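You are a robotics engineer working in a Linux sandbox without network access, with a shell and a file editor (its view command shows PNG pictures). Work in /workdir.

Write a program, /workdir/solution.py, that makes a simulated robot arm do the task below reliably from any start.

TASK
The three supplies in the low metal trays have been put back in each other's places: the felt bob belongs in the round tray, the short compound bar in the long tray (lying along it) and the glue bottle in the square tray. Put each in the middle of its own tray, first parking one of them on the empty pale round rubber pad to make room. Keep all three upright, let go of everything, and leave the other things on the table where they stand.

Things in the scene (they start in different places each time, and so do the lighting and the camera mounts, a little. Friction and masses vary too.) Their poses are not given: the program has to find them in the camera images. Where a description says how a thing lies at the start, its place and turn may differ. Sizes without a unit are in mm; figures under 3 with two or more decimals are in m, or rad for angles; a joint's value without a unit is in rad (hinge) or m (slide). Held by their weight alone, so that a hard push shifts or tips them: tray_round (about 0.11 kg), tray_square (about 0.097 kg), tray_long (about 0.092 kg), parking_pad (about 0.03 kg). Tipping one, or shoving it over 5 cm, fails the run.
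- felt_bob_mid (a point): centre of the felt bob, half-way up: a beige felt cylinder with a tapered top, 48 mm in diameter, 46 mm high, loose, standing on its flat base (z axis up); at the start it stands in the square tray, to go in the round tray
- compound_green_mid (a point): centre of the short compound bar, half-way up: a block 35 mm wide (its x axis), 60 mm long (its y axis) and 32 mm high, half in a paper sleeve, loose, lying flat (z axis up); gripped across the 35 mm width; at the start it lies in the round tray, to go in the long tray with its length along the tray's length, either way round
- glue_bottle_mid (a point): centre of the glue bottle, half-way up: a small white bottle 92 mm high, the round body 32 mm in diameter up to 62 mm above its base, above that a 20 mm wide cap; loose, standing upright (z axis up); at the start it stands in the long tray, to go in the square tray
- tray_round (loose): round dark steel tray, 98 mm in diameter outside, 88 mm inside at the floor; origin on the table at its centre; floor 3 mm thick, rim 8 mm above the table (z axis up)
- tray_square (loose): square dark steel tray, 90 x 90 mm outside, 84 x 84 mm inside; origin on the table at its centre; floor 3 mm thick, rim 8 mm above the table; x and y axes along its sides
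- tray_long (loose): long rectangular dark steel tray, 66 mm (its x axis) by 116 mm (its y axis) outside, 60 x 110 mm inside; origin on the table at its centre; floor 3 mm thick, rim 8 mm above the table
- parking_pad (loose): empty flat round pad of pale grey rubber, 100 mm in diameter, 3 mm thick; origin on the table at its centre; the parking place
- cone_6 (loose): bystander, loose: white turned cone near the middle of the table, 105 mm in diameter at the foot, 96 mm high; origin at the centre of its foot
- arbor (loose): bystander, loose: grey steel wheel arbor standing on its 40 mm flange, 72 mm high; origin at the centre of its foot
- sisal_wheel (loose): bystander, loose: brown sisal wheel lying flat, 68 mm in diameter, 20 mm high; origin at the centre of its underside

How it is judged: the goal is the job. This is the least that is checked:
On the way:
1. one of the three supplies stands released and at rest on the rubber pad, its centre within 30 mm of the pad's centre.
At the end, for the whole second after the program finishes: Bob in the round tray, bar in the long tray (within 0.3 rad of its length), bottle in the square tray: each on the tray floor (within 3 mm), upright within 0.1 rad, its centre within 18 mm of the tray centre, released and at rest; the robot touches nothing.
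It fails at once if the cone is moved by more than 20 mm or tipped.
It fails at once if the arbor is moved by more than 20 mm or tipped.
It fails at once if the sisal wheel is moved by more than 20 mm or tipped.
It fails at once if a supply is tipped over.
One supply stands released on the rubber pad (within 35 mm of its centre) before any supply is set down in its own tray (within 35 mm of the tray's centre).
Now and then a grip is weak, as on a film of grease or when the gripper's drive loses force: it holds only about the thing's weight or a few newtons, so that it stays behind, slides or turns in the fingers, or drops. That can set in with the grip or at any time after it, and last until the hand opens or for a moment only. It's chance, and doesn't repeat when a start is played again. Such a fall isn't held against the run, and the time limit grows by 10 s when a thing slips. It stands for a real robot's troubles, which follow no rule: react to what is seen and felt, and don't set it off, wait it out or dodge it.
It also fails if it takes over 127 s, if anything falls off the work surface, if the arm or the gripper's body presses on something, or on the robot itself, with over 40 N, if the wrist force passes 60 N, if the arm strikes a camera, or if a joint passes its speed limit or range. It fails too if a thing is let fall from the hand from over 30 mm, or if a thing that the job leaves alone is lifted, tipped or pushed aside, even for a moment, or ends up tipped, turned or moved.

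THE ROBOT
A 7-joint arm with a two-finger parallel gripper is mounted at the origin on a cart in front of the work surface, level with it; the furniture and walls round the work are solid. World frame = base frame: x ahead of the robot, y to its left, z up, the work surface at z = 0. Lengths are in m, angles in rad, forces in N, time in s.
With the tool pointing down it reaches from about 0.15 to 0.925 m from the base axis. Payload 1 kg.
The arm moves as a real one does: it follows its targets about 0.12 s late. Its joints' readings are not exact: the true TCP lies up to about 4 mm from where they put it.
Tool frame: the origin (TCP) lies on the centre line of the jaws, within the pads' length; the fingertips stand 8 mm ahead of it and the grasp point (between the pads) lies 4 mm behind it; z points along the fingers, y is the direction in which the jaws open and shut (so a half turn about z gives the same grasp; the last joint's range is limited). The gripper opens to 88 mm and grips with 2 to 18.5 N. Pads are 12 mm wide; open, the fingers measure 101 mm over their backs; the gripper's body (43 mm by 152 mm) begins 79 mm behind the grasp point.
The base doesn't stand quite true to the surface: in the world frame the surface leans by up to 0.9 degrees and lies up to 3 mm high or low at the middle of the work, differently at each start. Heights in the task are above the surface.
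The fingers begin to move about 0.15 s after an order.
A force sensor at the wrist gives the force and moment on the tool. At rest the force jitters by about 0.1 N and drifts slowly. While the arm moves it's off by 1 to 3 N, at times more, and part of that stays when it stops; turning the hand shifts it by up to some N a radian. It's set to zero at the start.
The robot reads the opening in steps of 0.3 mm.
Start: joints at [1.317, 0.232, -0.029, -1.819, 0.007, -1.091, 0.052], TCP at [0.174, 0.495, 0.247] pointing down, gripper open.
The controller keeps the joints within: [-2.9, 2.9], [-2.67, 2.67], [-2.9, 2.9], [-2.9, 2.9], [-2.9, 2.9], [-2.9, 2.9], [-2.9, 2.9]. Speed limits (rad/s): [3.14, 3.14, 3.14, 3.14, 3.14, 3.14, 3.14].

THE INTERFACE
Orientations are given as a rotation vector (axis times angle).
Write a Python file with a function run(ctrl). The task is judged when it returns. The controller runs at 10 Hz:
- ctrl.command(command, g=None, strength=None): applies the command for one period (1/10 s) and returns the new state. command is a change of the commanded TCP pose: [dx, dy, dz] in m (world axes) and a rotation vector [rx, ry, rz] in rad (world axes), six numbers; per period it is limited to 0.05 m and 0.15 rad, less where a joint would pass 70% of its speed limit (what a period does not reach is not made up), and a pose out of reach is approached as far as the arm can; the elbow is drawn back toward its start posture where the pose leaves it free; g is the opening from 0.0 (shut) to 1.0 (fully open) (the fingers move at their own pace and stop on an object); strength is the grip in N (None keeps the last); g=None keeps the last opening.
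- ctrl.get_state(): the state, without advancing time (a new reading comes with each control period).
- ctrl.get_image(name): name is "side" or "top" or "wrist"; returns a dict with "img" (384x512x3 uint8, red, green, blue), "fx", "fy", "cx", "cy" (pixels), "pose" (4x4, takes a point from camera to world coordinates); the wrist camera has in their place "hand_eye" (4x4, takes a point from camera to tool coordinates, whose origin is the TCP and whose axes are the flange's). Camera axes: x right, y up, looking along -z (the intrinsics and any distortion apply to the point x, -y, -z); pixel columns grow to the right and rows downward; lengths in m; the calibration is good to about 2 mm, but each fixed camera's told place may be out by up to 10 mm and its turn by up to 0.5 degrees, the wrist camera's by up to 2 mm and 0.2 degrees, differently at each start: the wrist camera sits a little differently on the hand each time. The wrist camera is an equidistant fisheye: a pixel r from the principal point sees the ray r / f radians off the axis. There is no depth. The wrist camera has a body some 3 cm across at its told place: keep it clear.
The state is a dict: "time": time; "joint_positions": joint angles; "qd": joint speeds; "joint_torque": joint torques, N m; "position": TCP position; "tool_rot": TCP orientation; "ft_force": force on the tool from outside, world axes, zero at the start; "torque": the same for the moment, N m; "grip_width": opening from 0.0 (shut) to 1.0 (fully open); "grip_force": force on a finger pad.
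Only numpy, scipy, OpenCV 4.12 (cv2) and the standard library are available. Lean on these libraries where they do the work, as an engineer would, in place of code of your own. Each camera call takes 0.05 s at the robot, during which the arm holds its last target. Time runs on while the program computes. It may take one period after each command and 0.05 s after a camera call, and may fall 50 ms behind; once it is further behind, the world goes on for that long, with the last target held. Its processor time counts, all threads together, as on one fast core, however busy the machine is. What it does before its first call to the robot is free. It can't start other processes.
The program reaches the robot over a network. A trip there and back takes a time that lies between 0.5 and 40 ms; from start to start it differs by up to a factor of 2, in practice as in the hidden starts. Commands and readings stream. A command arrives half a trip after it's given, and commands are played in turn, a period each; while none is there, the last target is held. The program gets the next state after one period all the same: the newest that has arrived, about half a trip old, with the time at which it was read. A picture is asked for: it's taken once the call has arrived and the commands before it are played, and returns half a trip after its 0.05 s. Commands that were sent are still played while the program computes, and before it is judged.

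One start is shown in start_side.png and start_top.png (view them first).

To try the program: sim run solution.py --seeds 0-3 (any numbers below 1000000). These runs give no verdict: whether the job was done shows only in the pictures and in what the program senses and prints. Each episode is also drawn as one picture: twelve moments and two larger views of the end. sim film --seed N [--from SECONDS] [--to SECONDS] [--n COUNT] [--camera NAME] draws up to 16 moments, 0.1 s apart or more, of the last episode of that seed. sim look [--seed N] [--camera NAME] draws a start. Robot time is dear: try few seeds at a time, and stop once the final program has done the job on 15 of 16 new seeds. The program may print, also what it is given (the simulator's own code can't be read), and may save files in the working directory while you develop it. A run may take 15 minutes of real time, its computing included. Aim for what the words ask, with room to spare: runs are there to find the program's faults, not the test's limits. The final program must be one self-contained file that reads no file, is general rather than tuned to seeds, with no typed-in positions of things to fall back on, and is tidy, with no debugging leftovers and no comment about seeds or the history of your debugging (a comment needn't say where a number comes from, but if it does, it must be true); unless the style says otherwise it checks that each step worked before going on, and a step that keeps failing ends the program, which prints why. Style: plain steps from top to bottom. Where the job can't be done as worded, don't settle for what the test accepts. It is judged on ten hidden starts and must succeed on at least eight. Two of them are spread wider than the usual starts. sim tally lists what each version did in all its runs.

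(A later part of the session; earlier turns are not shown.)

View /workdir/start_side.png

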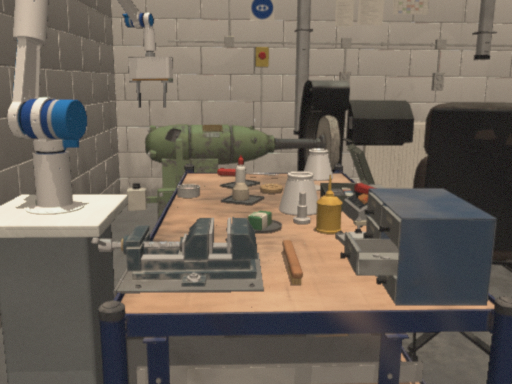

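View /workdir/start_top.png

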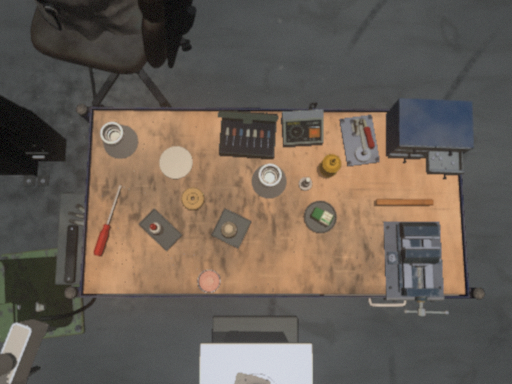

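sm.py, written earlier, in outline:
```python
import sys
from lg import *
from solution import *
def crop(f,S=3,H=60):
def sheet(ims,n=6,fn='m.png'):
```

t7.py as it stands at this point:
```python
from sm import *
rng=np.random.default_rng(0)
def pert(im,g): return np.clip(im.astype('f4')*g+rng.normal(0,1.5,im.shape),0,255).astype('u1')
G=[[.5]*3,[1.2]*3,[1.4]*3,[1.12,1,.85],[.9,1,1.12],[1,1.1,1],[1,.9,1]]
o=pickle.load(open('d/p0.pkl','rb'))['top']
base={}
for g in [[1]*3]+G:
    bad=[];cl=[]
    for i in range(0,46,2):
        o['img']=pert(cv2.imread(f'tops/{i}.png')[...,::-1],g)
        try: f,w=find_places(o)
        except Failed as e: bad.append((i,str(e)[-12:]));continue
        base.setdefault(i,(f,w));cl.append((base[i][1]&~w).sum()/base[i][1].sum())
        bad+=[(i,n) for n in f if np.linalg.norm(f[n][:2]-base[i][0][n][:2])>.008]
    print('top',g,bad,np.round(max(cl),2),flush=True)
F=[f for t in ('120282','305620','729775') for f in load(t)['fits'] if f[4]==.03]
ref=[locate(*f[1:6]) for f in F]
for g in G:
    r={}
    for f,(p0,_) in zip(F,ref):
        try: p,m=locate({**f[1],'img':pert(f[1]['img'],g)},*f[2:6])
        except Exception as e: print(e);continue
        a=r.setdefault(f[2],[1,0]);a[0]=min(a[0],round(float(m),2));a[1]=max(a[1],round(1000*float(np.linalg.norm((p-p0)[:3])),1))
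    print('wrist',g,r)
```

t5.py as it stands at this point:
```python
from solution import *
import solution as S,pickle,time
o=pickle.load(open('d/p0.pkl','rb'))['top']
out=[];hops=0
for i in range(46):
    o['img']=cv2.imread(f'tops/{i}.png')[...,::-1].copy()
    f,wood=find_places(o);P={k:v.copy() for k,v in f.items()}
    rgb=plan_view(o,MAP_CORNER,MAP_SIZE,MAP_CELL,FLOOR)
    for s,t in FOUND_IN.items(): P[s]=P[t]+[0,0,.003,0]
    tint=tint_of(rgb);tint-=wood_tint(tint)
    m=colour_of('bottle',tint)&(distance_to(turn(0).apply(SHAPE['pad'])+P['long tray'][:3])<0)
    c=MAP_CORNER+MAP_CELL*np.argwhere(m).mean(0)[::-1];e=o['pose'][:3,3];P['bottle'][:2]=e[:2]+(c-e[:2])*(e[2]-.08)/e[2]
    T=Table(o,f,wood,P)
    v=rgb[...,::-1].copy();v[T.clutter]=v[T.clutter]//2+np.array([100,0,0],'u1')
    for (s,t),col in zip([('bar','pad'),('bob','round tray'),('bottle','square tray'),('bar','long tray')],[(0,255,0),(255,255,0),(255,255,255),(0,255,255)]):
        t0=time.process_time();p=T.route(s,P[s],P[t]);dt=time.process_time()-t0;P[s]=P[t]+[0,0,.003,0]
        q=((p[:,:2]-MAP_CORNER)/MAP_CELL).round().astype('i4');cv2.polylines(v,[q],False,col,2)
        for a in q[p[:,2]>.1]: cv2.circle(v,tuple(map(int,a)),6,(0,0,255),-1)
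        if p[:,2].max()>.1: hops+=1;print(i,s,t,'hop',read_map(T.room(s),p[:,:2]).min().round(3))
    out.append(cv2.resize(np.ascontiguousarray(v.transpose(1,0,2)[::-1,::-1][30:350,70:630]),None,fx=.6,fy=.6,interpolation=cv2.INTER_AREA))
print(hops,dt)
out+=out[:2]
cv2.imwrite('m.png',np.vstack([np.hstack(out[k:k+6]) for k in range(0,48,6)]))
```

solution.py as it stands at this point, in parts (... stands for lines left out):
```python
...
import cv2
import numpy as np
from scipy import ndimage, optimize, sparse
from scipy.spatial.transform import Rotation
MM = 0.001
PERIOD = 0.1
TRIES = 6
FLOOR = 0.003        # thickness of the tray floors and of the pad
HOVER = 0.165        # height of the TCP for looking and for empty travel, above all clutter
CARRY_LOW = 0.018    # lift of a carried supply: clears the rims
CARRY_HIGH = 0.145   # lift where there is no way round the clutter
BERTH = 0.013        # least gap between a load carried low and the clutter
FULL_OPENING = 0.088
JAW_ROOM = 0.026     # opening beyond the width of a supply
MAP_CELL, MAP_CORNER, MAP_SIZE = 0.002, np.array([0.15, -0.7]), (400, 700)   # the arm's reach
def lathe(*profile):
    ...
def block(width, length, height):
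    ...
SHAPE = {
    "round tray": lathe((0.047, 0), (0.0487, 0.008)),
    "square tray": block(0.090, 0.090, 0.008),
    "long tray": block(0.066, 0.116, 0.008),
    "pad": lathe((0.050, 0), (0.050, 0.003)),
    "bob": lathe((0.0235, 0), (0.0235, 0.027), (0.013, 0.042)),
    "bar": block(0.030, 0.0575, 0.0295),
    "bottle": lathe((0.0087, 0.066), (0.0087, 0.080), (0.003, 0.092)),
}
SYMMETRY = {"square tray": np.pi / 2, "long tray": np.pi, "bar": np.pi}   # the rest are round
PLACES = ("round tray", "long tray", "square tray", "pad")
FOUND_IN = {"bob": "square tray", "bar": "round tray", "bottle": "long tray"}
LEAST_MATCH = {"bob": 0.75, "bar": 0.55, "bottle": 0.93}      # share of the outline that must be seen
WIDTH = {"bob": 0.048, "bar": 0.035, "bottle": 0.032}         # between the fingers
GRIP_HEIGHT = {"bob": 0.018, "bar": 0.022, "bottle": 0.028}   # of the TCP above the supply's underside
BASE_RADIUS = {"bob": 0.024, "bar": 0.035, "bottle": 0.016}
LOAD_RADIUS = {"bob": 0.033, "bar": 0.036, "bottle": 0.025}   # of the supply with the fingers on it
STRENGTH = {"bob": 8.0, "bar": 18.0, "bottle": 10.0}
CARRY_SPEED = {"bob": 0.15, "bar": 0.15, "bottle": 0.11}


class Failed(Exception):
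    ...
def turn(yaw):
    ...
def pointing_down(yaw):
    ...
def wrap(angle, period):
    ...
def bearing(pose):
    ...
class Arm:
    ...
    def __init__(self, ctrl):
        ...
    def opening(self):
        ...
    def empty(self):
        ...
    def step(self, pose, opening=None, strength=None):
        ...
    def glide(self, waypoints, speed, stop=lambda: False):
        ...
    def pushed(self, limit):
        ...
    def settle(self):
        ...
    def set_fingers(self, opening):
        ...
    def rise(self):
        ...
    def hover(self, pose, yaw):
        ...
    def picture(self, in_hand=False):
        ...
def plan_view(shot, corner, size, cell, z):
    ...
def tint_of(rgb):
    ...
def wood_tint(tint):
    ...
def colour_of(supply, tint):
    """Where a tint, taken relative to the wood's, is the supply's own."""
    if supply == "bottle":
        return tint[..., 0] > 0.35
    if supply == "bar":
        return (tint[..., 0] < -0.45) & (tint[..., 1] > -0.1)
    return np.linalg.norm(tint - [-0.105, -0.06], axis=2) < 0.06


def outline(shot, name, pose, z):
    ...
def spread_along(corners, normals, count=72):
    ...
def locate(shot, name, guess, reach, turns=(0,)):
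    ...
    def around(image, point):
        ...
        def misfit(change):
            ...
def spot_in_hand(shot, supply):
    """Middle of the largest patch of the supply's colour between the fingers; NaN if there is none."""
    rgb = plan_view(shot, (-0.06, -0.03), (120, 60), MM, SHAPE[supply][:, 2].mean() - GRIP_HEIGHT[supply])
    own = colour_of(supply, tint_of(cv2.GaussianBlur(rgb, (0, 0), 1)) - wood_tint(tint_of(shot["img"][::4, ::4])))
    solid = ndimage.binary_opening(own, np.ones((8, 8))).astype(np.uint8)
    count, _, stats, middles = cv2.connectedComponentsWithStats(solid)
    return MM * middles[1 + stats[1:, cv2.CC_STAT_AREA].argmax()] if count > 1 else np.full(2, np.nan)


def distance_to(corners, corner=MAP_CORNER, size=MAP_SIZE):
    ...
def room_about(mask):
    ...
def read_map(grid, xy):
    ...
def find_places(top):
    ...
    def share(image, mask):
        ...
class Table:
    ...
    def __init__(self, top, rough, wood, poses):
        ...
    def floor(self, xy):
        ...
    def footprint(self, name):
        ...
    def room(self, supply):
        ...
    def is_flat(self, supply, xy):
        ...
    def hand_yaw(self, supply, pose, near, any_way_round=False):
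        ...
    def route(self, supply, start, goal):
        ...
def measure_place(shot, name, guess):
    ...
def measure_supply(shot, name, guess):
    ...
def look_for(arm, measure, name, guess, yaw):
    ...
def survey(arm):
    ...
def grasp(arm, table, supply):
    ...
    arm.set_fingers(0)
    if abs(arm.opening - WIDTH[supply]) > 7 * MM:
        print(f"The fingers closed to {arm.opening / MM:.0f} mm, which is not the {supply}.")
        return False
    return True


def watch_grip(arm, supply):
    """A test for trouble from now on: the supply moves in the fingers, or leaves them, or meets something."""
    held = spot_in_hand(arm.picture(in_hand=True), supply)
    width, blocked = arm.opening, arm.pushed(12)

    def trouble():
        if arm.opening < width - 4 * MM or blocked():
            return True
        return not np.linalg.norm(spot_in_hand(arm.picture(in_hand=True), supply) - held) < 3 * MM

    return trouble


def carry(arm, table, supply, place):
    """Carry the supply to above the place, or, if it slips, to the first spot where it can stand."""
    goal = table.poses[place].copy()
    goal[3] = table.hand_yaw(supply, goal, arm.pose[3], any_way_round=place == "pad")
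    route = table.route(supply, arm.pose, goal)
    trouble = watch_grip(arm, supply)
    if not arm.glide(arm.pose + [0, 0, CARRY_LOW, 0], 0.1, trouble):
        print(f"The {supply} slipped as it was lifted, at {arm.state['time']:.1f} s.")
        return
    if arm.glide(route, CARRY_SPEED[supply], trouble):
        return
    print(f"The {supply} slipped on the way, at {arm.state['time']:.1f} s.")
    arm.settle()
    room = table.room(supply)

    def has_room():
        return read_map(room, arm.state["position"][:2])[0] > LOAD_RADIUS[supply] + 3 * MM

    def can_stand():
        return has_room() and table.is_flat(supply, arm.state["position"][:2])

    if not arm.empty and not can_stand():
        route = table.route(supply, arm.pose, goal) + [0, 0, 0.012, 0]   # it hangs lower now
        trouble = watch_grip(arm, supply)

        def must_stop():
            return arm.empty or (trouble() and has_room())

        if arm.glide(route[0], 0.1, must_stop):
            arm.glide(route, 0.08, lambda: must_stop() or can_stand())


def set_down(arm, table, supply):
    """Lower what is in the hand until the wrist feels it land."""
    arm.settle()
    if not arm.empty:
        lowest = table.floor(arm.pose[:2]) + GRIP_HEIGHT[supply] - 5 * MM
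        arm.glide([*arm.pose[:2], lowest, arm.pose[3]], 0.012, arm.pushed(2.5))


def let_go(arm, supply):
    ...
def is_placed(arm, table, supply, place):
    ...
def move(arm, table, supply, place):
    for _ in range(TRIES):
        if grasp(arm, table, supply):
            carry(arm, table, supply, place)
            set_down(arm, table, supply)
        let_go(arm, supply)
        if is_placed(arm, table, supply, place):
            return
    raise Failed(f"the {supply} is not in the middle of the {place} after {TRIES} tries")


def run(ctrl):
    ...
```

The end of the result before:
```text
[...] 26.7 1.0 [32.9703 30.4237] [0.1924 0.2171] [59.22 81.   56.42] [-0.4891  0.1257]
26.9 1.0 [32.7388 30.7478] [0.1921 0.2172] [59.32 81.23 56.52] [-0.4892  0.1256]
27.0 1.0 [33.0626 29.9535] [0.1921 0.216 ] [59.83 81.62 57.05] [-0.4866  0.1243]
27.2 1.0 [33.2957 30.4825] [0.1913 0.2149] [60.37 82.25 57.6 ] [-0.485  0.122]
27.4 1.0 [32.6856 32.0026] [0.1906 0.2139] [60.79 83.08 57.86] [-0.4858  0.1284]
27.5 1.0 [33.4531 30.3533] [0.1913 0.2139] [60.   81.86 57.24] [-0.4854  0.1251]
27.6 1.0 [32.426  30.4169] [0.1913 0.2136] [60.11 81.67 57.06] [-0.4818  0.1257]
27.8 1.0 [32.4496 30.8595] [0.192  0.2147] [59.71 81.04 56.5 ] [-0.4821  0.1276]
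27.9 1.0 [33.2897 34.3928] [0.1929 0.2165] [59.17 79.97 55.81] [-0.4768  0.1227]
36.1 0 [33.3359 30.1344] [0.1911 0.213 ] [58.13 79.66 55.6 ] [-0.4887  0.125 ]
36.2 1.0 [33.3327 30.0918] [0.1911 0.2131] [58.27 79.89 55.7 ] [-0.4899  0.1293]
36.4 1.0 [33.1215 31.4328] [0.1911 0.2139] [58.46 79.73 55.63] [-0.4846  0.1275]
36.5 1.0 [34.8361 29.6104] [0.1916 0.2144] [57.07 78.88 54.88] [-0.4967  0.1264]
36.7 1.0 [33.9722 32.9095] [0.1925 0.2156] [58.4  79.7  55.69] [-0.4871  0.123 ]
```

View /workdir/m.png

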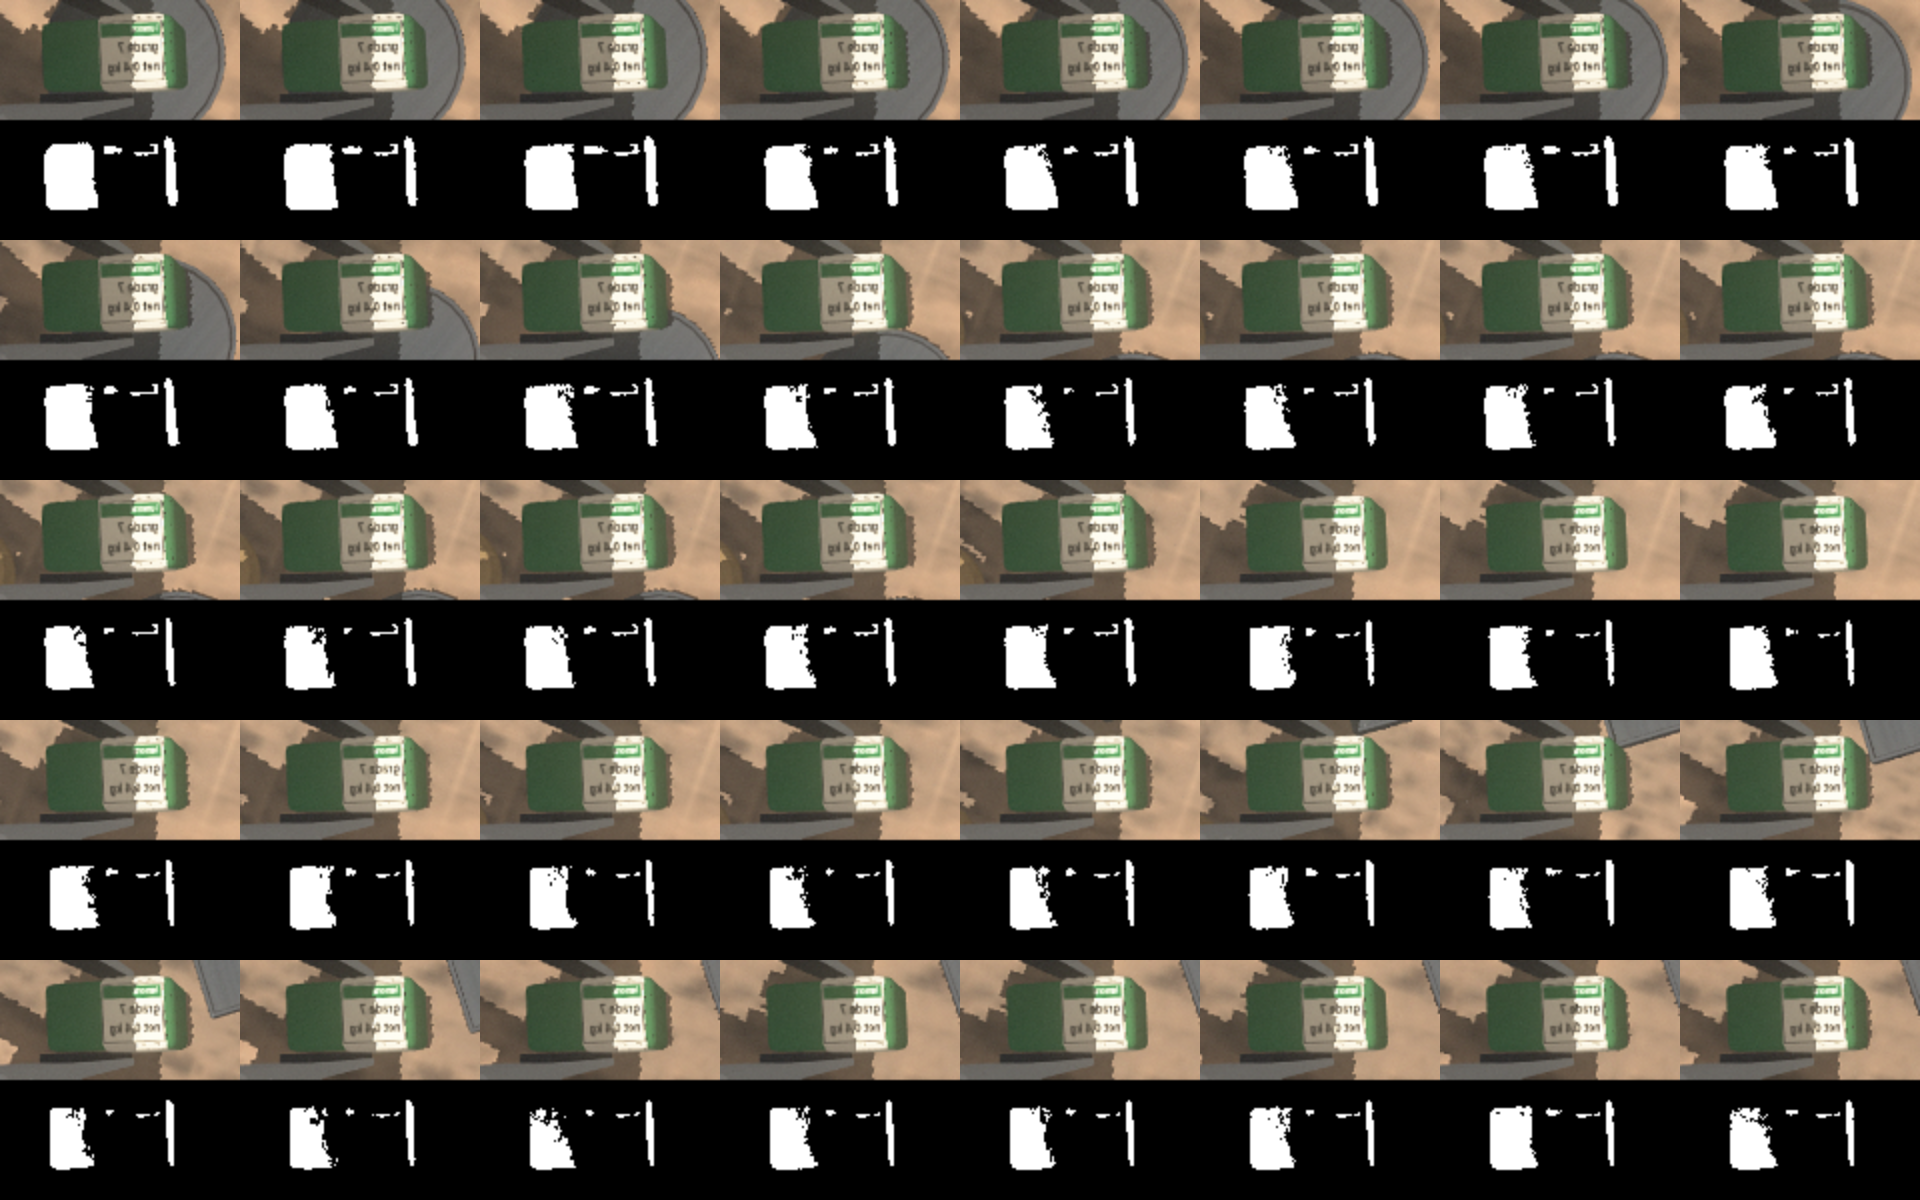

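```bash
cd /workdir; python3 - <<'E'
from sm import *
import glob
L=load('220153');F=L['fits']
print([(f[2],round(float(f[6][1]),2)) for f in F if f[4]>.02])
K=load('658457')['fits']
pick=lambda F,n:[f for f in F if f[2]==n and f[4]==.03][0][1]['img']
cv2.imwrite('m.png',np.vstack([np.hstack([pick(G,'bob'),pick(G,'bottle'),[f for f in G if f[4]<.02][8][1]['img']]) for G in (F,K)])[...,::-1])
for tag in sorted(x[3:9] for x in glob.glob('d/r*.pkl')):
    G=load(tag)['fits'];o=[]
    for n in ('bob','bottle','bar'):
        f=[f for f in G if f[2]==n and f[4]==.03][0];sh=f[1];w=wood_tint(tint_of(sh['img'][::4,::4]));z=SHAPE[n][:,2].mean();c=outline(sh,n,f[6][0],z)[0].mean(0)
        H=5 if n!='bar' else 25
        t=(cv2.GaussianBlur(tint_of(plan_view(sh,c-H*MM,(2*H,2*H),MM,z)),(0,0),1)-w).reshape(-1,2)
        o.append(np.median(t,0) if n!='bar' else np.median(t[t[:,1]-t[:,0]>.3],0))
    print(tag,w.round(2),np.round(o,2).ravel(),'darkest',np.percentile(sh['img'][...,1],0.3))
E
```

View /workdir/m.png

```text
[('square tray', 1.0), ('bob', 1.0), ('round tray', 1.0), ('bar', 0.97), ('long tray', 1.0), ('bottle', 1.0), ('pad', 1.0), ('bar', 0.83), ('bar', 0.92), ('bar', 0.9), ('bar', 0.89), ('bar', 0.9), ('bar', 0.9)]
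120282 [0.24 0.26] [-0.11 -0.06  0.69 -0.09 -0.5   0.12] darkest 20.0
135115 [0.24 0.26] [-0.13 -0.05  0.85 -0.07 -0.81  0.2 ] darkest 9.0
166217 [0.23 0.24] [-0.12 -0.05  0.85 -0.06 -0.78  0.21] darkest 19.0
220153 [0.2  0.22] [-0.1  -0.04  0.63 -0.09 -0.43  0.1 ] darkest 29.0
305620 [0.23 0.24] [-0.12 -0.07  0.86 -0.05 -0.8   0.22] darkest 12.0
500905 [0.22 0.23] [-0.1  -0.05  0.58 -0.08 -0.7   0.2 ] darkest 23.0
658457 [0.26 0.28] [-0.11 -0.05  0.89 -0.08 -0.81  0.23] darkest 9.0
695171 [0.21 0.22] [-0.1  -0.05  0.62 -0.07 -0.68  0.2 ] darkest 24.0
705743 [0.22 0.24] [-0.11 -0.06  0.85 -0.06 -0.78  0.22] darkest 19.0
729775 [0.2  0.23] [-0.1  -0.07  0.75 -0.06 -0.7   0.17] darkest 22.0
802702 [0.23 0.26] [-0.12 -0.08  0.82 -0.07 -0.79  0.22] darkest 20.0
936470 [0.26 0.29] [-0.13 -0.04  0.83 -0.07 -0.8   0.2 ] darkest 18.0
```

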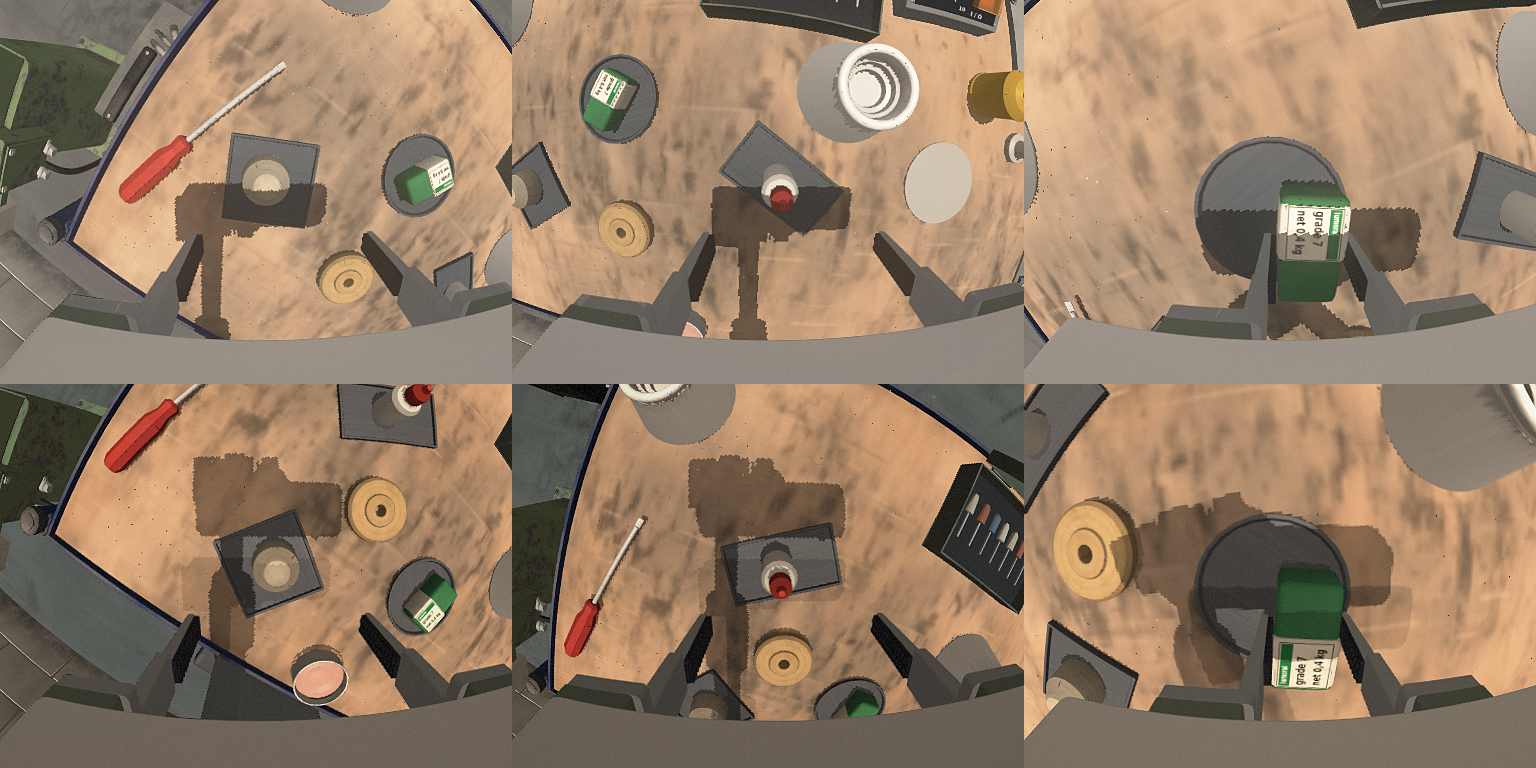

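```bash
cd /workdir; python3 - <<'E'
from sm import *
import subprocess
s,l=pickle.load(open('d/p1.pkl','rb'))
im=s[1][0];print(im['hand_eye'])
cv2.imwrite('m.png',cv2.resize(im['img'][220:384,:,::-1],None,fx=4,fy=4,interpolation=cv2.INTER_CUBIC))
s9=s[9][0]
cv2.imwrite('m2.png',cv2.resize(s9['img'][110:195,185:255,::-1],None,fx=12,fy=12,interpolation=cv2.INTER_CUBIC))
print(s9['pose'],s9['fx'],s9['cx'],s9['cy'],s[7][1]['position'],s[7][1]['tool_rot'])
def fr(seed,t):
    o=subprocess.run(f'sim film --seed {seed} --from {t} --to {t+.1} --n 2 --camera top',shell=True,capture_output=True,text=True).stdout
    return cv2.imread(o.split()[-1])[:,:600]
for seed,ts,(u,v) in ((1015,[0,1,3,11,13,40],(287,231)),(1004,[0,14,24,45,60],(412,238))):
    a=fr(seed,0)
    print(seed,[(t,int((cv2.absdiff(a,fr(seed,t))[v-22:v+22,u-22:u+22].max(2)>25).sum())) for t in ts])
E
```

View /workdir/m.png

View /workdir/m2.png

```text
[[ 0.0004  0.9659  0.2589  0.0692]
 [ 1.     -0.0004 -0.0001 -0.0136]
 [-0.      0.2589 -0.9659 -0.1397]
 [ 0.      0.      0.      1.    ]]
[[ 0.998   0.0357 -0.0517  0.4548]
 [-0.0571  0.1731 -0.9833 -1.2862]
 [-0.0262  0.9843  0.1747  0.296 ]
 [ 0.      0.      0.      1.    ]] 503.6887325165043 258.74780303118587 188.2087950790302 [ 0.4302 -0.1525  0.125 ] [ 3.0957 -0.534   0.0001]
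1015 [(0, 0), (1, 12), (3, 10), (11, 3), (13, 4), (40, 247)]
1004 [(0, 0), (14, 0), (24, 0), (45, 502), (60, 502)]
```

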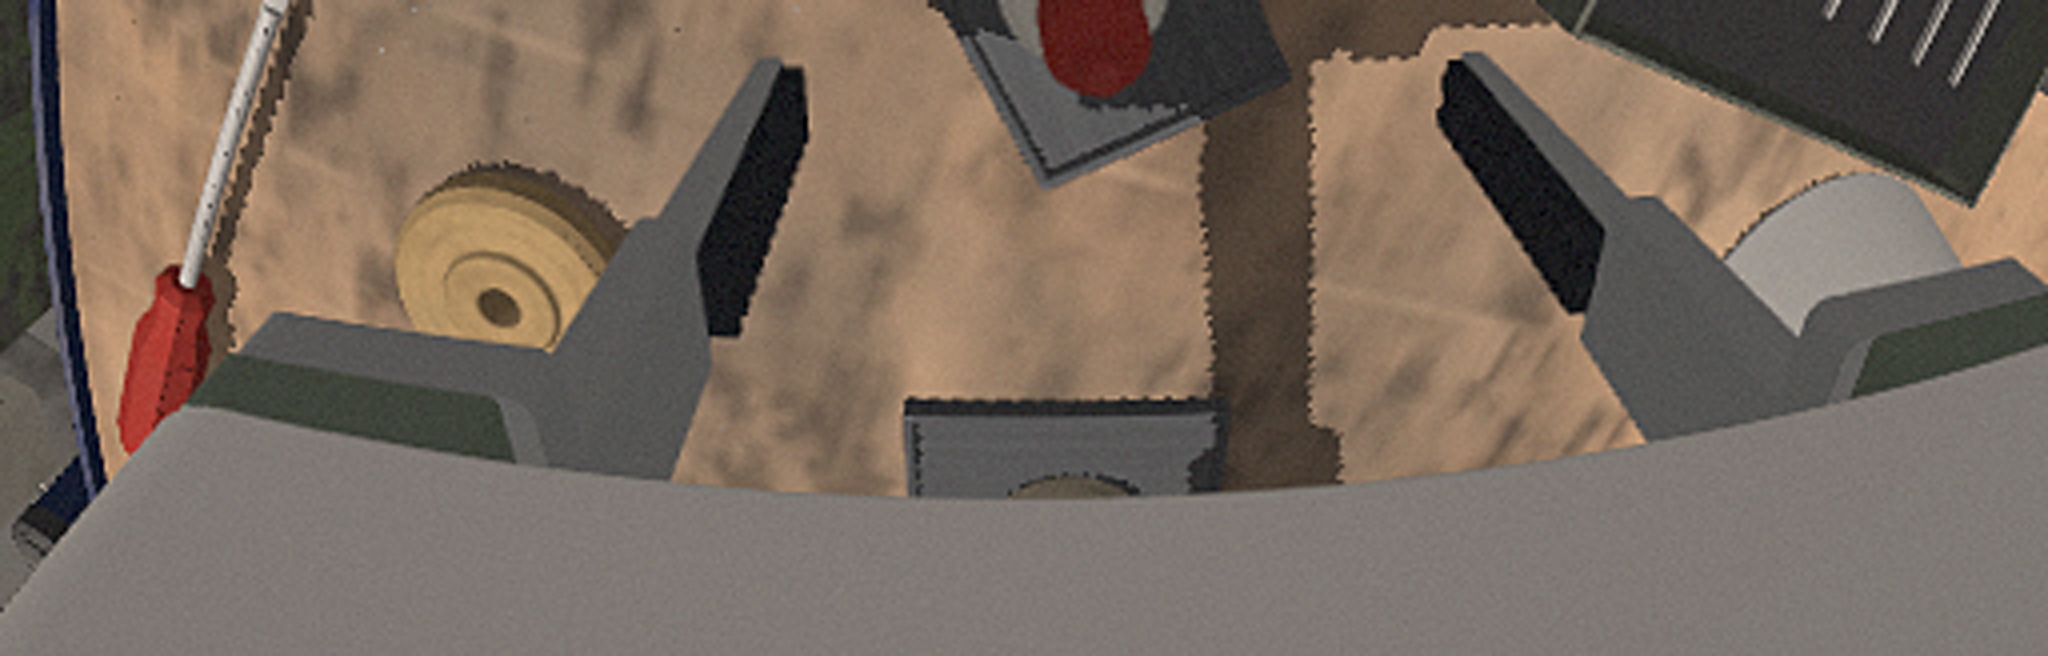

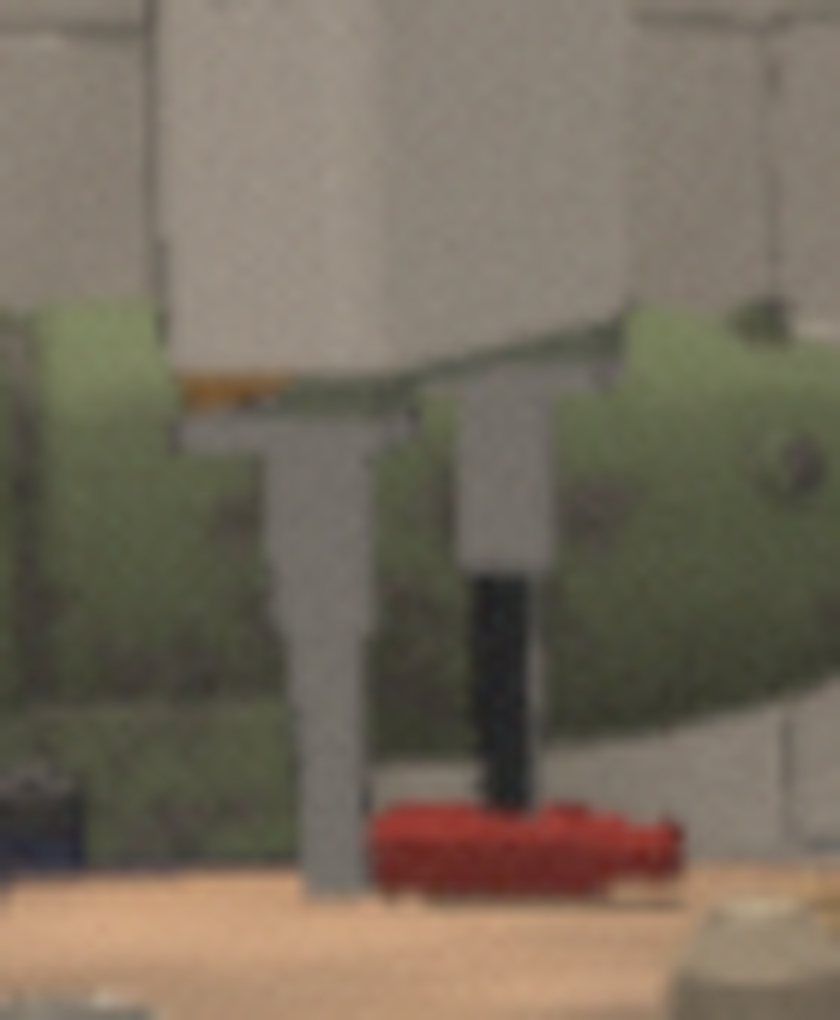

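```bash
cd /workdir; python3 - <<'E'
s=open('solution.py').read()
def rep(a,b):
    global s
    assert s.count(a)==1,a
    s=s.replace(a,b)
rep('''    """Where a tint, taken relative to the wood's, is the supply's own."""
    if supply == "bottle":
        return tint[..., 0] > 0.35
    if supply == "bar":
        return (tint[..., 0] < -0.45) & (tint[..., 1] > -0.1)
''','''    """Where a tint, taken relative to the wood's, is the supply's own, even if glare washes it out."""
    red, yellow = tint[..., 0], tint[..., 1]
    if supply == "bottle":
        return (red - yellow > 0.25) & (red > 0.15)
    if supply == "bar":
        return (yellow - red > 0.22) & (red < -0.2)
''')
rep('"bob": 0.018, "bar": 0.022','"bob": 0.020, "bar": 0.022')
rep("GRIP_HEIGHT[supply] - 5 * MM","GRIP_HEIGHT[supply] - 2.5 * MM")
rep('''    """Lower what is in the hand until the wrist feels it land."""''','''    """Lower what is in the hand until the wrist feels it land, but keep the fingertips above the rims."""''')
rep("def watch_grip(arm, supply):","def watch_grip(arm, supply, play):")
rep("- held) < 3 * MM","- held) < play")
rep('''def carry(arm, table, supply, place):
    """Carry the supply to above the place, or, if it slips, to the first spot where it can stand."""''','''def carry(arm, table, supply, place, play):
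    """Carry the supply to above the place, or, if it slips by over `play`, to the first spot where it can stand."""''')
s=s.replace("watch_grip(arm, supply)\n","watch_grip(arm, supply, play)\n")
rep('''    def has_room():
        return read_map(room, arm.state["position"][:2])[0] > LOAD_RADIUS[supply] + 3 * MM

    def can_stand():
        return has_room() and table.is_flat(supply, arm.state["position"][:2])
''','''    def gap():
        return read_map(room, arm.state["position"][:2])[0] - LOAD_RADIUS[supply]

    def can_stand():
        return gap() > BERTH and table.is_flat(supply, arm.state["position"][:2])
''')
rep("(trouble() and has_room())","(trouble() and gap() > 3 * MM)")
rep('''    for _ in range(TRIES):
        if grasp(arm, table, supply):
            carry(arm, table, supply, place)
''','''    for attempt in range(TRIES):
        if grasp(arm, table, supply):
            carry(arm, table, supply, place, play=3 * MM * 1.4 ** attempt)   # a poor view must not block the job
''')
open('solution.py','w').write(s)
E
awk 'length>120' solution.py
cat > t10.py <<'E'
from sm import *
import glob,sys
a=float(sys.argv[1])
def haze(im):
    if a==0: return im
    l=(im.astype('f4')/255)**2.2;v=cv2.resize(cv2.GaussianBlur(cv2.resize(l,(64,48),interpolation=cv2.INTER_AREA),(0,0),6),(512,384))
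    return (255*((1-a)*l+a*v)**(1/2.2)).round().astype('u1')
R={};M={};dk=[]
for tag in sorted(x[3:9] for x in glob.glob('d/r*.pkl')):
    L=load(tag);out=[]
    for f in L['fits']:
        sh={**f[1],'img':haze(f[1]['img'])}
        if f[4]<.02:
            c=spot_in_hand(sh,f[2])
            if f[3][0]==0 and f[3][1]==0: ref=c;out.append((f[2],f[0],[]))
            out[-1][2].append(1000*np.linalg.norm(c-ref))
        elif not(tag=='500905' and f[0]>70): M.setdefault(f[2],[]).append(round(float(locate(sh,*f[2:6])[1]),2));dk.append(np.percentile(sh['img'][...,1],.3))
    for n,t,d in out: R.setdefault(n,[]).append(np.max(d,0))
np.set_printoptions(precision=1)
o=[f'haze {a} darkest {min(dk)} {max(dk)}']
for n in R: o.append(f'{n} {np.sort(R[n],0)}')
o.append(str({n:sorted(M[n])[:3] for n in M}))
top=pickle.load(open('d/p0.pkl','rb'))['top'];bad=[];cl=[]
for i in range(0,46,2):
    im=cv2.imread(f'tops/{i}.png')[...,::-1].copy();f0,w0=find_places({**top,'img':im})
    try: f,w=find_places({**top,'img':haze(im)})
    except Failed as e: bad.append((i,str(e)));continue
    bad+=[(i,n) for n in f if np.linalg.norm(f[n][:2]-f0[n][:2])>.008];cl.append(((w0&~w).sum()/w0.sum(),(~w0&w).sum()/w0.sum()))
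o.append(f'top {bad} {np.max(cl,0)*100}')
print('\n'.join(o))
E
for a in 0 0.04 0.1; do OMP_NUM_THREADS=1 python3 t10.py $a > h$a.txt & done; cp m.png keep.png; python3 t5.py; wait; cat h0.txt h0.04.txt h0.1.txt
```

View /workdir/m.png

```text
43 bar long tray hop 0.045
1 0.027964030999996226
haze 0.0 darkest 0.0 45.0
bar [ 0.   0.1  0.1  0.1  0.1  0.2  0.2  0.2  0.2  0.2  0.3  0.3  0.3  0.3  0.4  0.4  0.4  0.5  0.5  0.6  1.2  1.5  2.   2.6  2.8  2.8  4.7  7.1  7.8 10.2 10.4 11.1]
bob [ 0.2  0.3  0.3  0.4  0.6  0.6  0.7  0.9  0.9  0.9  1.4  1.6  4.7  5.5  8.9 10.  11.2 11.4]
bottle [ 0.4  0.7  0.7  0.7  0.7  0.9  0.9  1.   1.   1.1  1.6  2.3  5.5  7.3  9.4  9.8 11.8 14.8  nan]
{'round tray': [1.0, 1.0, 1.0], 'bar': [0.65, 0.68, 0.71], 'pad': [0.83, 1.0, 1.0], 'long tray': [0.9, 0.93, 0.94], 'bottle': [1.0, 1.0, 1.0], 'square tray': [1.0, 1.0, 1.0], 'bob': [0.89, 0.9, 0.92]}
top [] [0. 0.]
haze 0.04 darkest 17.0 53.0
bar [ 0.   0.   0.1  0.1  0.2  0.2  0.2  0.2  0.2  0.3  0.3  0.3  0.4  0.4  0.4  0.4  0.5  0.5  0.5  0.5  0.6  0.8  0.9  1.3  1.5  1.6  1.9  7.1  7.8 10.2 11.  11.2]
bob [ 0.3  0.4  0.4  0.5  0.5  0.6  0.7  0.7  0.8  0.8  1.3  1.6  4.9  5.4  9.   9.9 11.2 11.4]
bottle [ 0.4  0.4  0.4  0.6  0.7  0.8  0.8  0.9  1.   1.4  1.8  2.   5.2  7.1  9.4  9.6 12.2 14.5  nan]
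{'round tray': [1.0, 1.0, 1.0], 'bar': [0.67, 0.69, 0.69], 'pad': [0.83, 1.0, 1.0], 'long tray': [0.92, 0.94, 0.94], 'bottle': [1.0, 1.0, 1.0], 'square tray': [1.0, 1.0, 1.0], 'bob': [0.89, 0.9, 0.92]}
top [] [0.2 0.6]
haze 0.1 darkest 23.0 62.0
bar [ 0.   0.1  0.2  0.2  0.2  0.2  0.2  0.2  0.3  0.3  0.3  0.3  0.4  0.4  0.4  0.4  0.5  0.5  0.6  0.7  0.7  0.7  0.9  0.9  1.5  1.6  1.8  7.   8.  10.2 11.1 11.4]
bob [ 0.4  0.5  0.5  0.5  0.6  0.6  0.6  0.7  0.9  1.   1.1  1.8  5.   5.5  9.   9.7 11.3 11.5]
bottle [ 0.3  0.3  0.5  0.6  0.7  0.8  0.8  1.   1.1  1.4  2.1  2.2  5.2  6.8  9.2  9.2 11.5 14.3  nan]
{'round tray': [1.0, 1.0, 1.0], 'bar': [0.62, 0.69, 0.69], 'pad': [0.83, 1.0, 1.0], 'long tray': [0.88, 0.94, 0.94], 'bottle': [1.0, 1.0, 1.0], 'square tray': [1.0, 1.0, 1.0], 'bob': [0.88, 0.89, 0.92]}
top [] [0.1 0.9]
```

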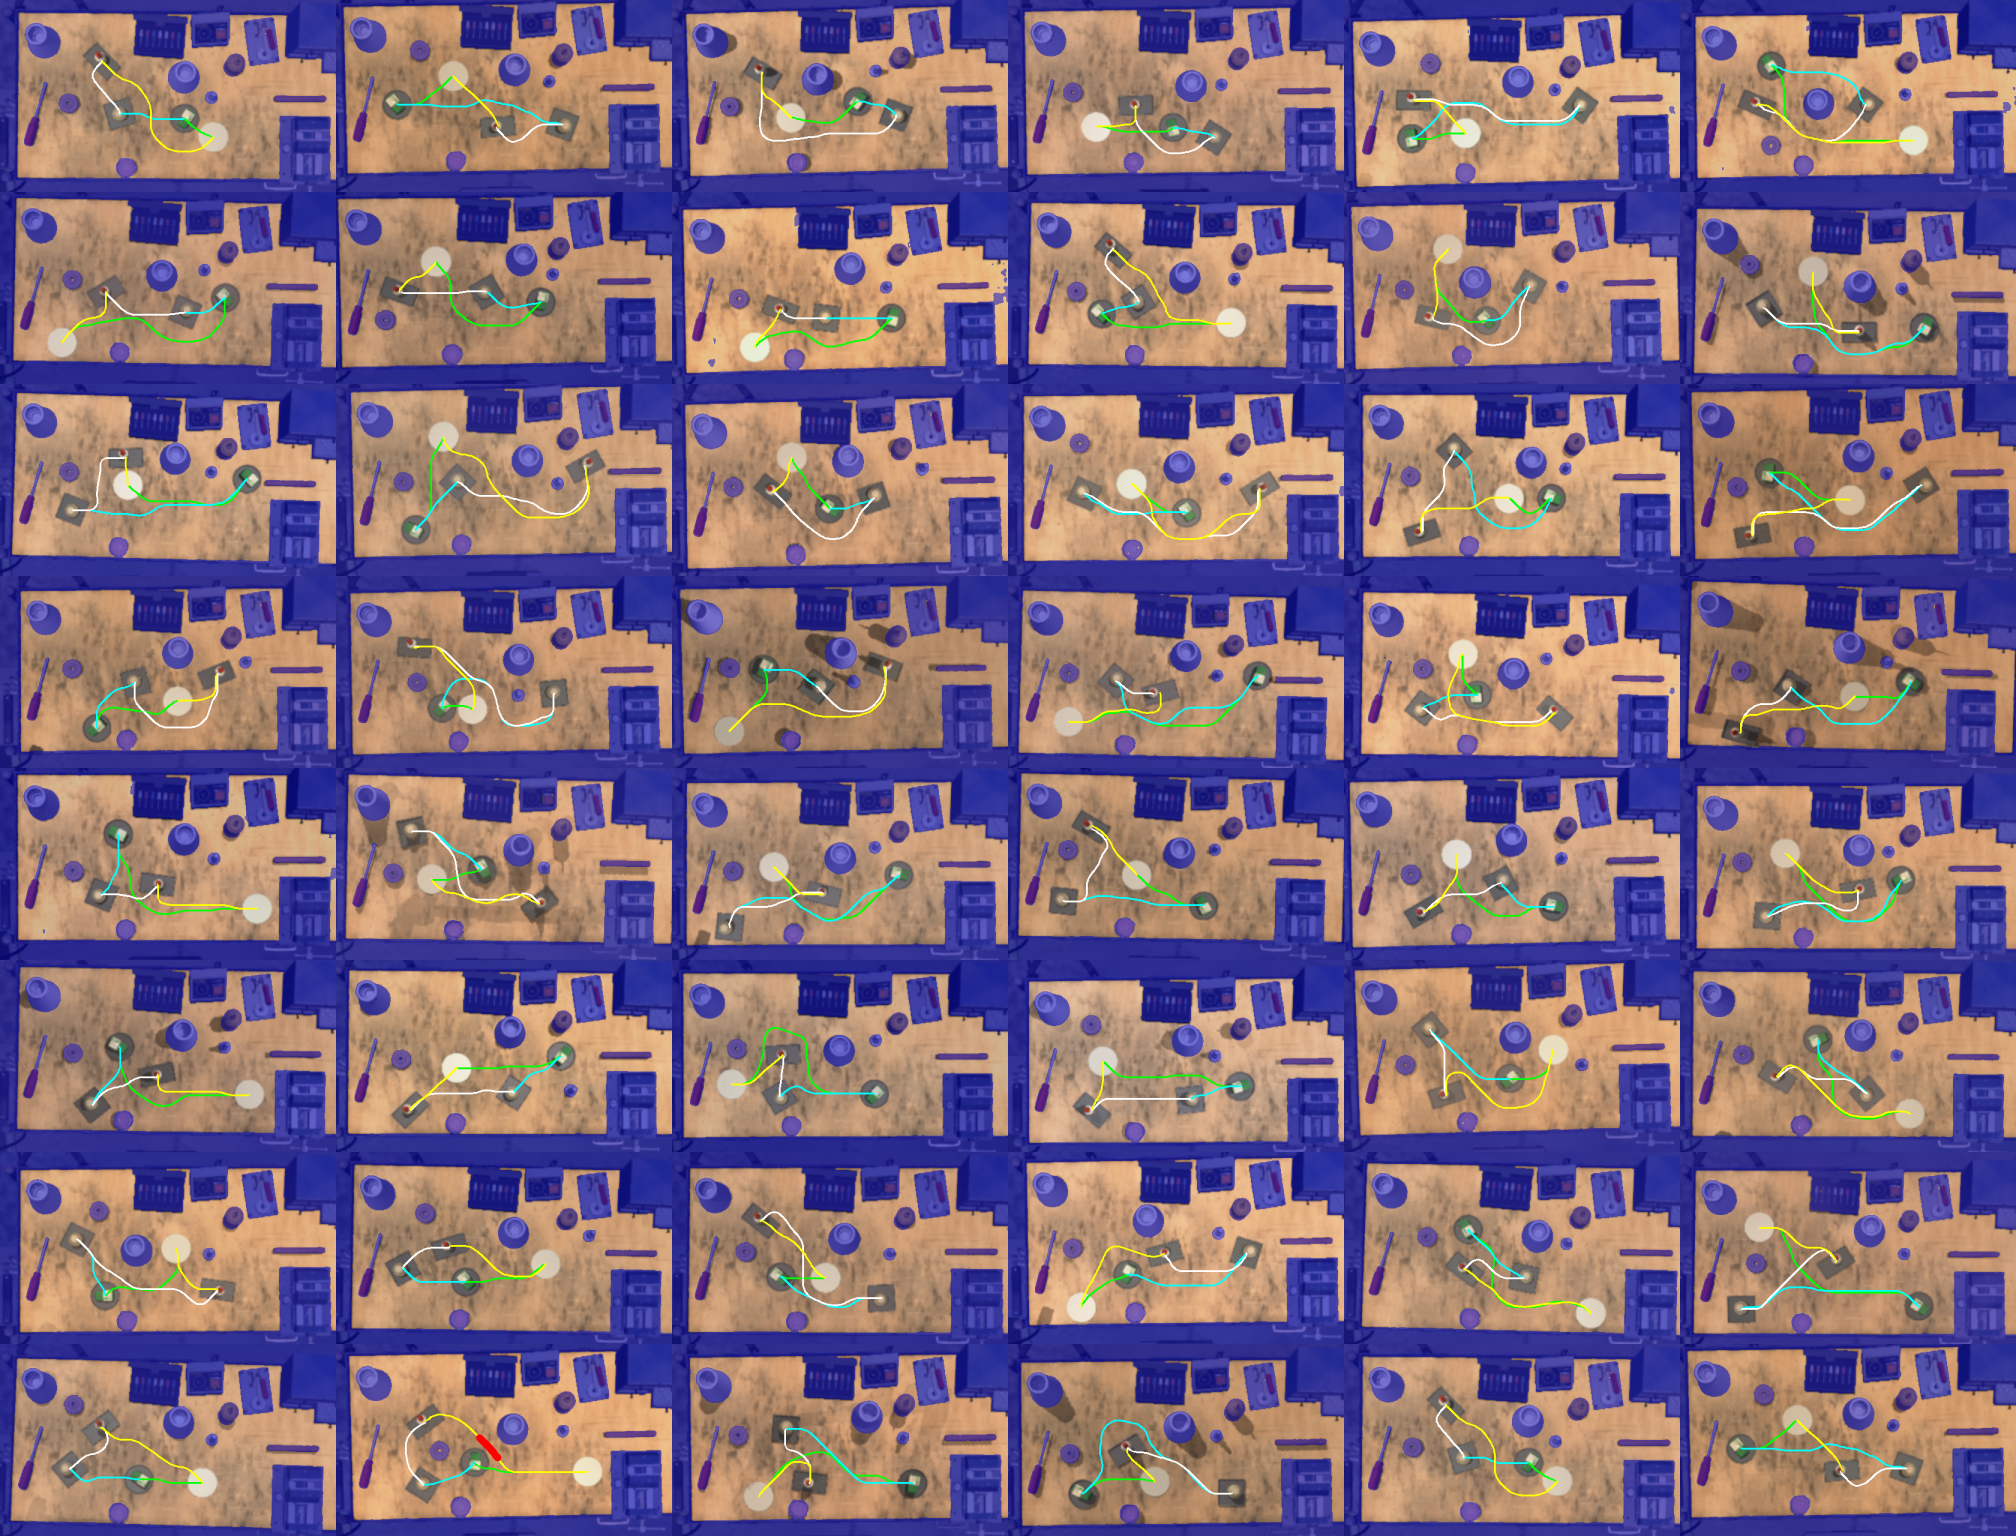

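```bash
cd /workdir; sed -i 's/np.ones((8, 8))/np.ones((12, 12))/' solution.py; sed -i 's/range(0,46,2)/range(0,4,2)/' t10.py; for a in 0 0.04 0.1; do OMP_NUM_THREADS=1 python3 t10.py $a > h$a.txt & done; OMP_NUM_THREADS=1 python3 t7.py; wait; cat h0.txt h0.04.txt h0.1.txt
```

```text
top [1, 1, 1] [] 0.0
top [0.5, 0.5, 0.5] [] 0.01
top [1.2, 1.2, 1.2] [] 0.02
top [1.4, 1.4, 1.4] [] 0.02
top [1.12, 1, 0.85] [] 0.01
top [0.9, 1, 1.12] [] 0.0
top [1, 1.1, 1] [] 0.0
top [1, 0.9, 1] [] 0.0
wrist [0.5, 0.5, 0.5] {'round tray': [1, 0.2], 'bar': [0.71, 0.7], 'pad': [1, 0.1], 'long tray': [0.94, 0.4], 'bottle': [1, 0], 'square tray': [1, 0.1], 'bob': [0.99, 0.1]}
wrist [1.2, 1.2, 1.2] {'round tray': [1, 0.1], 'bar': [0.69, 1.3], 'pad': [1, 0.8], 'long tray': [0.93, 0.1], 'bottle': [1, 0], 'square tray': [1, 0.2], 'bob': [1, 0.1]}
wrist [1.4, 1.4, 1.4] {'round tray': [1, 0.4], 'bar': [0.65, 1.6], 'pad': [0.97, 1.2], 'long tray': [0.94, 0.2], 'bottle': [1, 0], 'square tray': [1, 0.9], 'bob': [1, 0.1]}
wrist [1.12, 1, 0.85] {'round tray': [1, 0.1], 'bar': [0.74, 1.6], 'pad': [1, 0.7], 'long tray': [0.94, 0.1], 'bottle': [1, 0.1], 'square tray': [1, 0.1], 'bob': [1, 0.1]}
wrist [0.9, 1, 1.12] {'round tray': [1, 0.1], 'bar': [0.71, 1.5], 'pad': [1, 0.1], 'long tray': [0.93, 0.1], 'bottle': [1, 0], 'square tray': [1, 0.1], 'bob': [1, 0.1]}
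wrist [1, 1.1, 1] {'round tray': [1, 0.1], 'bar': [0.72, 1.8], 'pad': [1, 0.1], 'long tray': [0.93, 0.1], 'bottle': [1, 0], 'square tray': [1, 0.1], 'bob': [1, 0.1]}
wrist [1, 0.9, 1] {'round tray': [1, 0.1], 'bar': [0.74, 0.3], 'pad': [1, 0.1], 'long tray': [0.93, 0.1], 'bottle': [1, 0], 'square tray': [1, 0.1], 'bob': [1, 0]}
haze 0.0 darkest 0.0 45.0
bar [ 0.   0.1  0.2  0.2  0.3  0.3  0.3  0.3  0.3  0.3  0.4  0.4  0.4  0.4  0.5  0.5  0.5  0.6  0.6  0.6  0.6  0.7  0.7  0.7  1.6  1.7  1.8  7.2  8.  10.2 11.1 11.4]
bob [ 0.2  0.4  0.4  0.5  0.6  0.6  0.7  0.7  0.7  1.   1.6  1.7  4.7  5.6  8.8 10.  11.4 11.6]
bottle [ 0.4  0.4  0.5  0.5  0.5  0.5  0.7  0.9  1.1  1.4  1.6  1.7  5.2  6.7  8.7 11.4  nan  nan  nan]
{'round tray': [1.0, 1.0, 1.0], 'bar': [0.65, 0.68, 0.71], 'pad': [0.83, 1.0, 1.0], 'long tray': [0.9, 0.93, 0.94], 'bottle': [1.0, 1.0, 1.0], 'square tray': [1.0, 1.0, 1.0], 'bob': [0.89, 0.9, 0.92]}
top [] [0. 0.]
haze 0.04 darkest 17.0 53.0
bar [ 0.   0.   0.2  0.2  0.2  0.3  0.3  0.3  0.3  0.3  0.3  0.4  0.4  0.4  0.5  0.5  0.5  0.5  0.5  0.6  0.6  0.6  0.7  0.8  1.5  1.7  1.7  7.1  8.  10.2 11.  11.4]
bob [ 0.2  0.3  0.4  0.4  0.6  0.6  0.7  0.8  0.9  1.   1.4  1.6  4.8  5.5  9.  10.1 11.4 11.6]
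bottle [0.4 0.4 0.5 0.6 0.6 0.7 0.7 0.9 1.  1.  1.4 2.1 4.8 6.3 8.5 nan nan nan nan]
{'round tray': [1.0, 1.0, 1.0], 'bar': [0.67, 0.69, 0.69], 'pad': [0.83, 1.0, 1.0], 'long tray': [0.92, 0.94, 0.94], 'bottle': [1.0, 1.0, 1.0], 'square tray': [1.0, 1.0, 1.0], 'bob': [0.89, 0.9, 0.92]}
top [] [0.  0.3]
haze 0.1 darkest 23.0 62.0
bar [ 0.   0.1  0.1  0.1  0.2  0.3  0.3  0.3  0.4  0.4  0.4  0.4  0.4  0.4  0.4  0.5  0.5  0.5  0.5  0.6  0.6  0.6  0.7  0.9  1.5  1.6  1.7  6.7  8.2 10.2 11.2 11.4]
bob [ 0.2  0.4  0.4  0.5  0.6  0.6  0.6  0.6  1.   1.   1.1  1.7  4.8  5.5  8.9  9.8 11.5 11.5]
bottle [0.4 0.5 0.5 0.5 0.6 0.7 0.7 1.1 1.1 1.1 1.5 1.9 4.3 6.6 nan nan nan nan nan]
{'round tray': [1.0, 1.0, 1.0], 'bar': [0.62, 0.69, 0.69], 'pad': [0.83, 1.0, 1.0], 'long tray': [0.88, 0.94, 0.94], 'bottle': [1.0, 1.0, 1.0], 'square tray': [1.0, 1.0, 1.0], 'bob': [0.88, 0.89, 0.92]}
top [] [0.  0.7]
```

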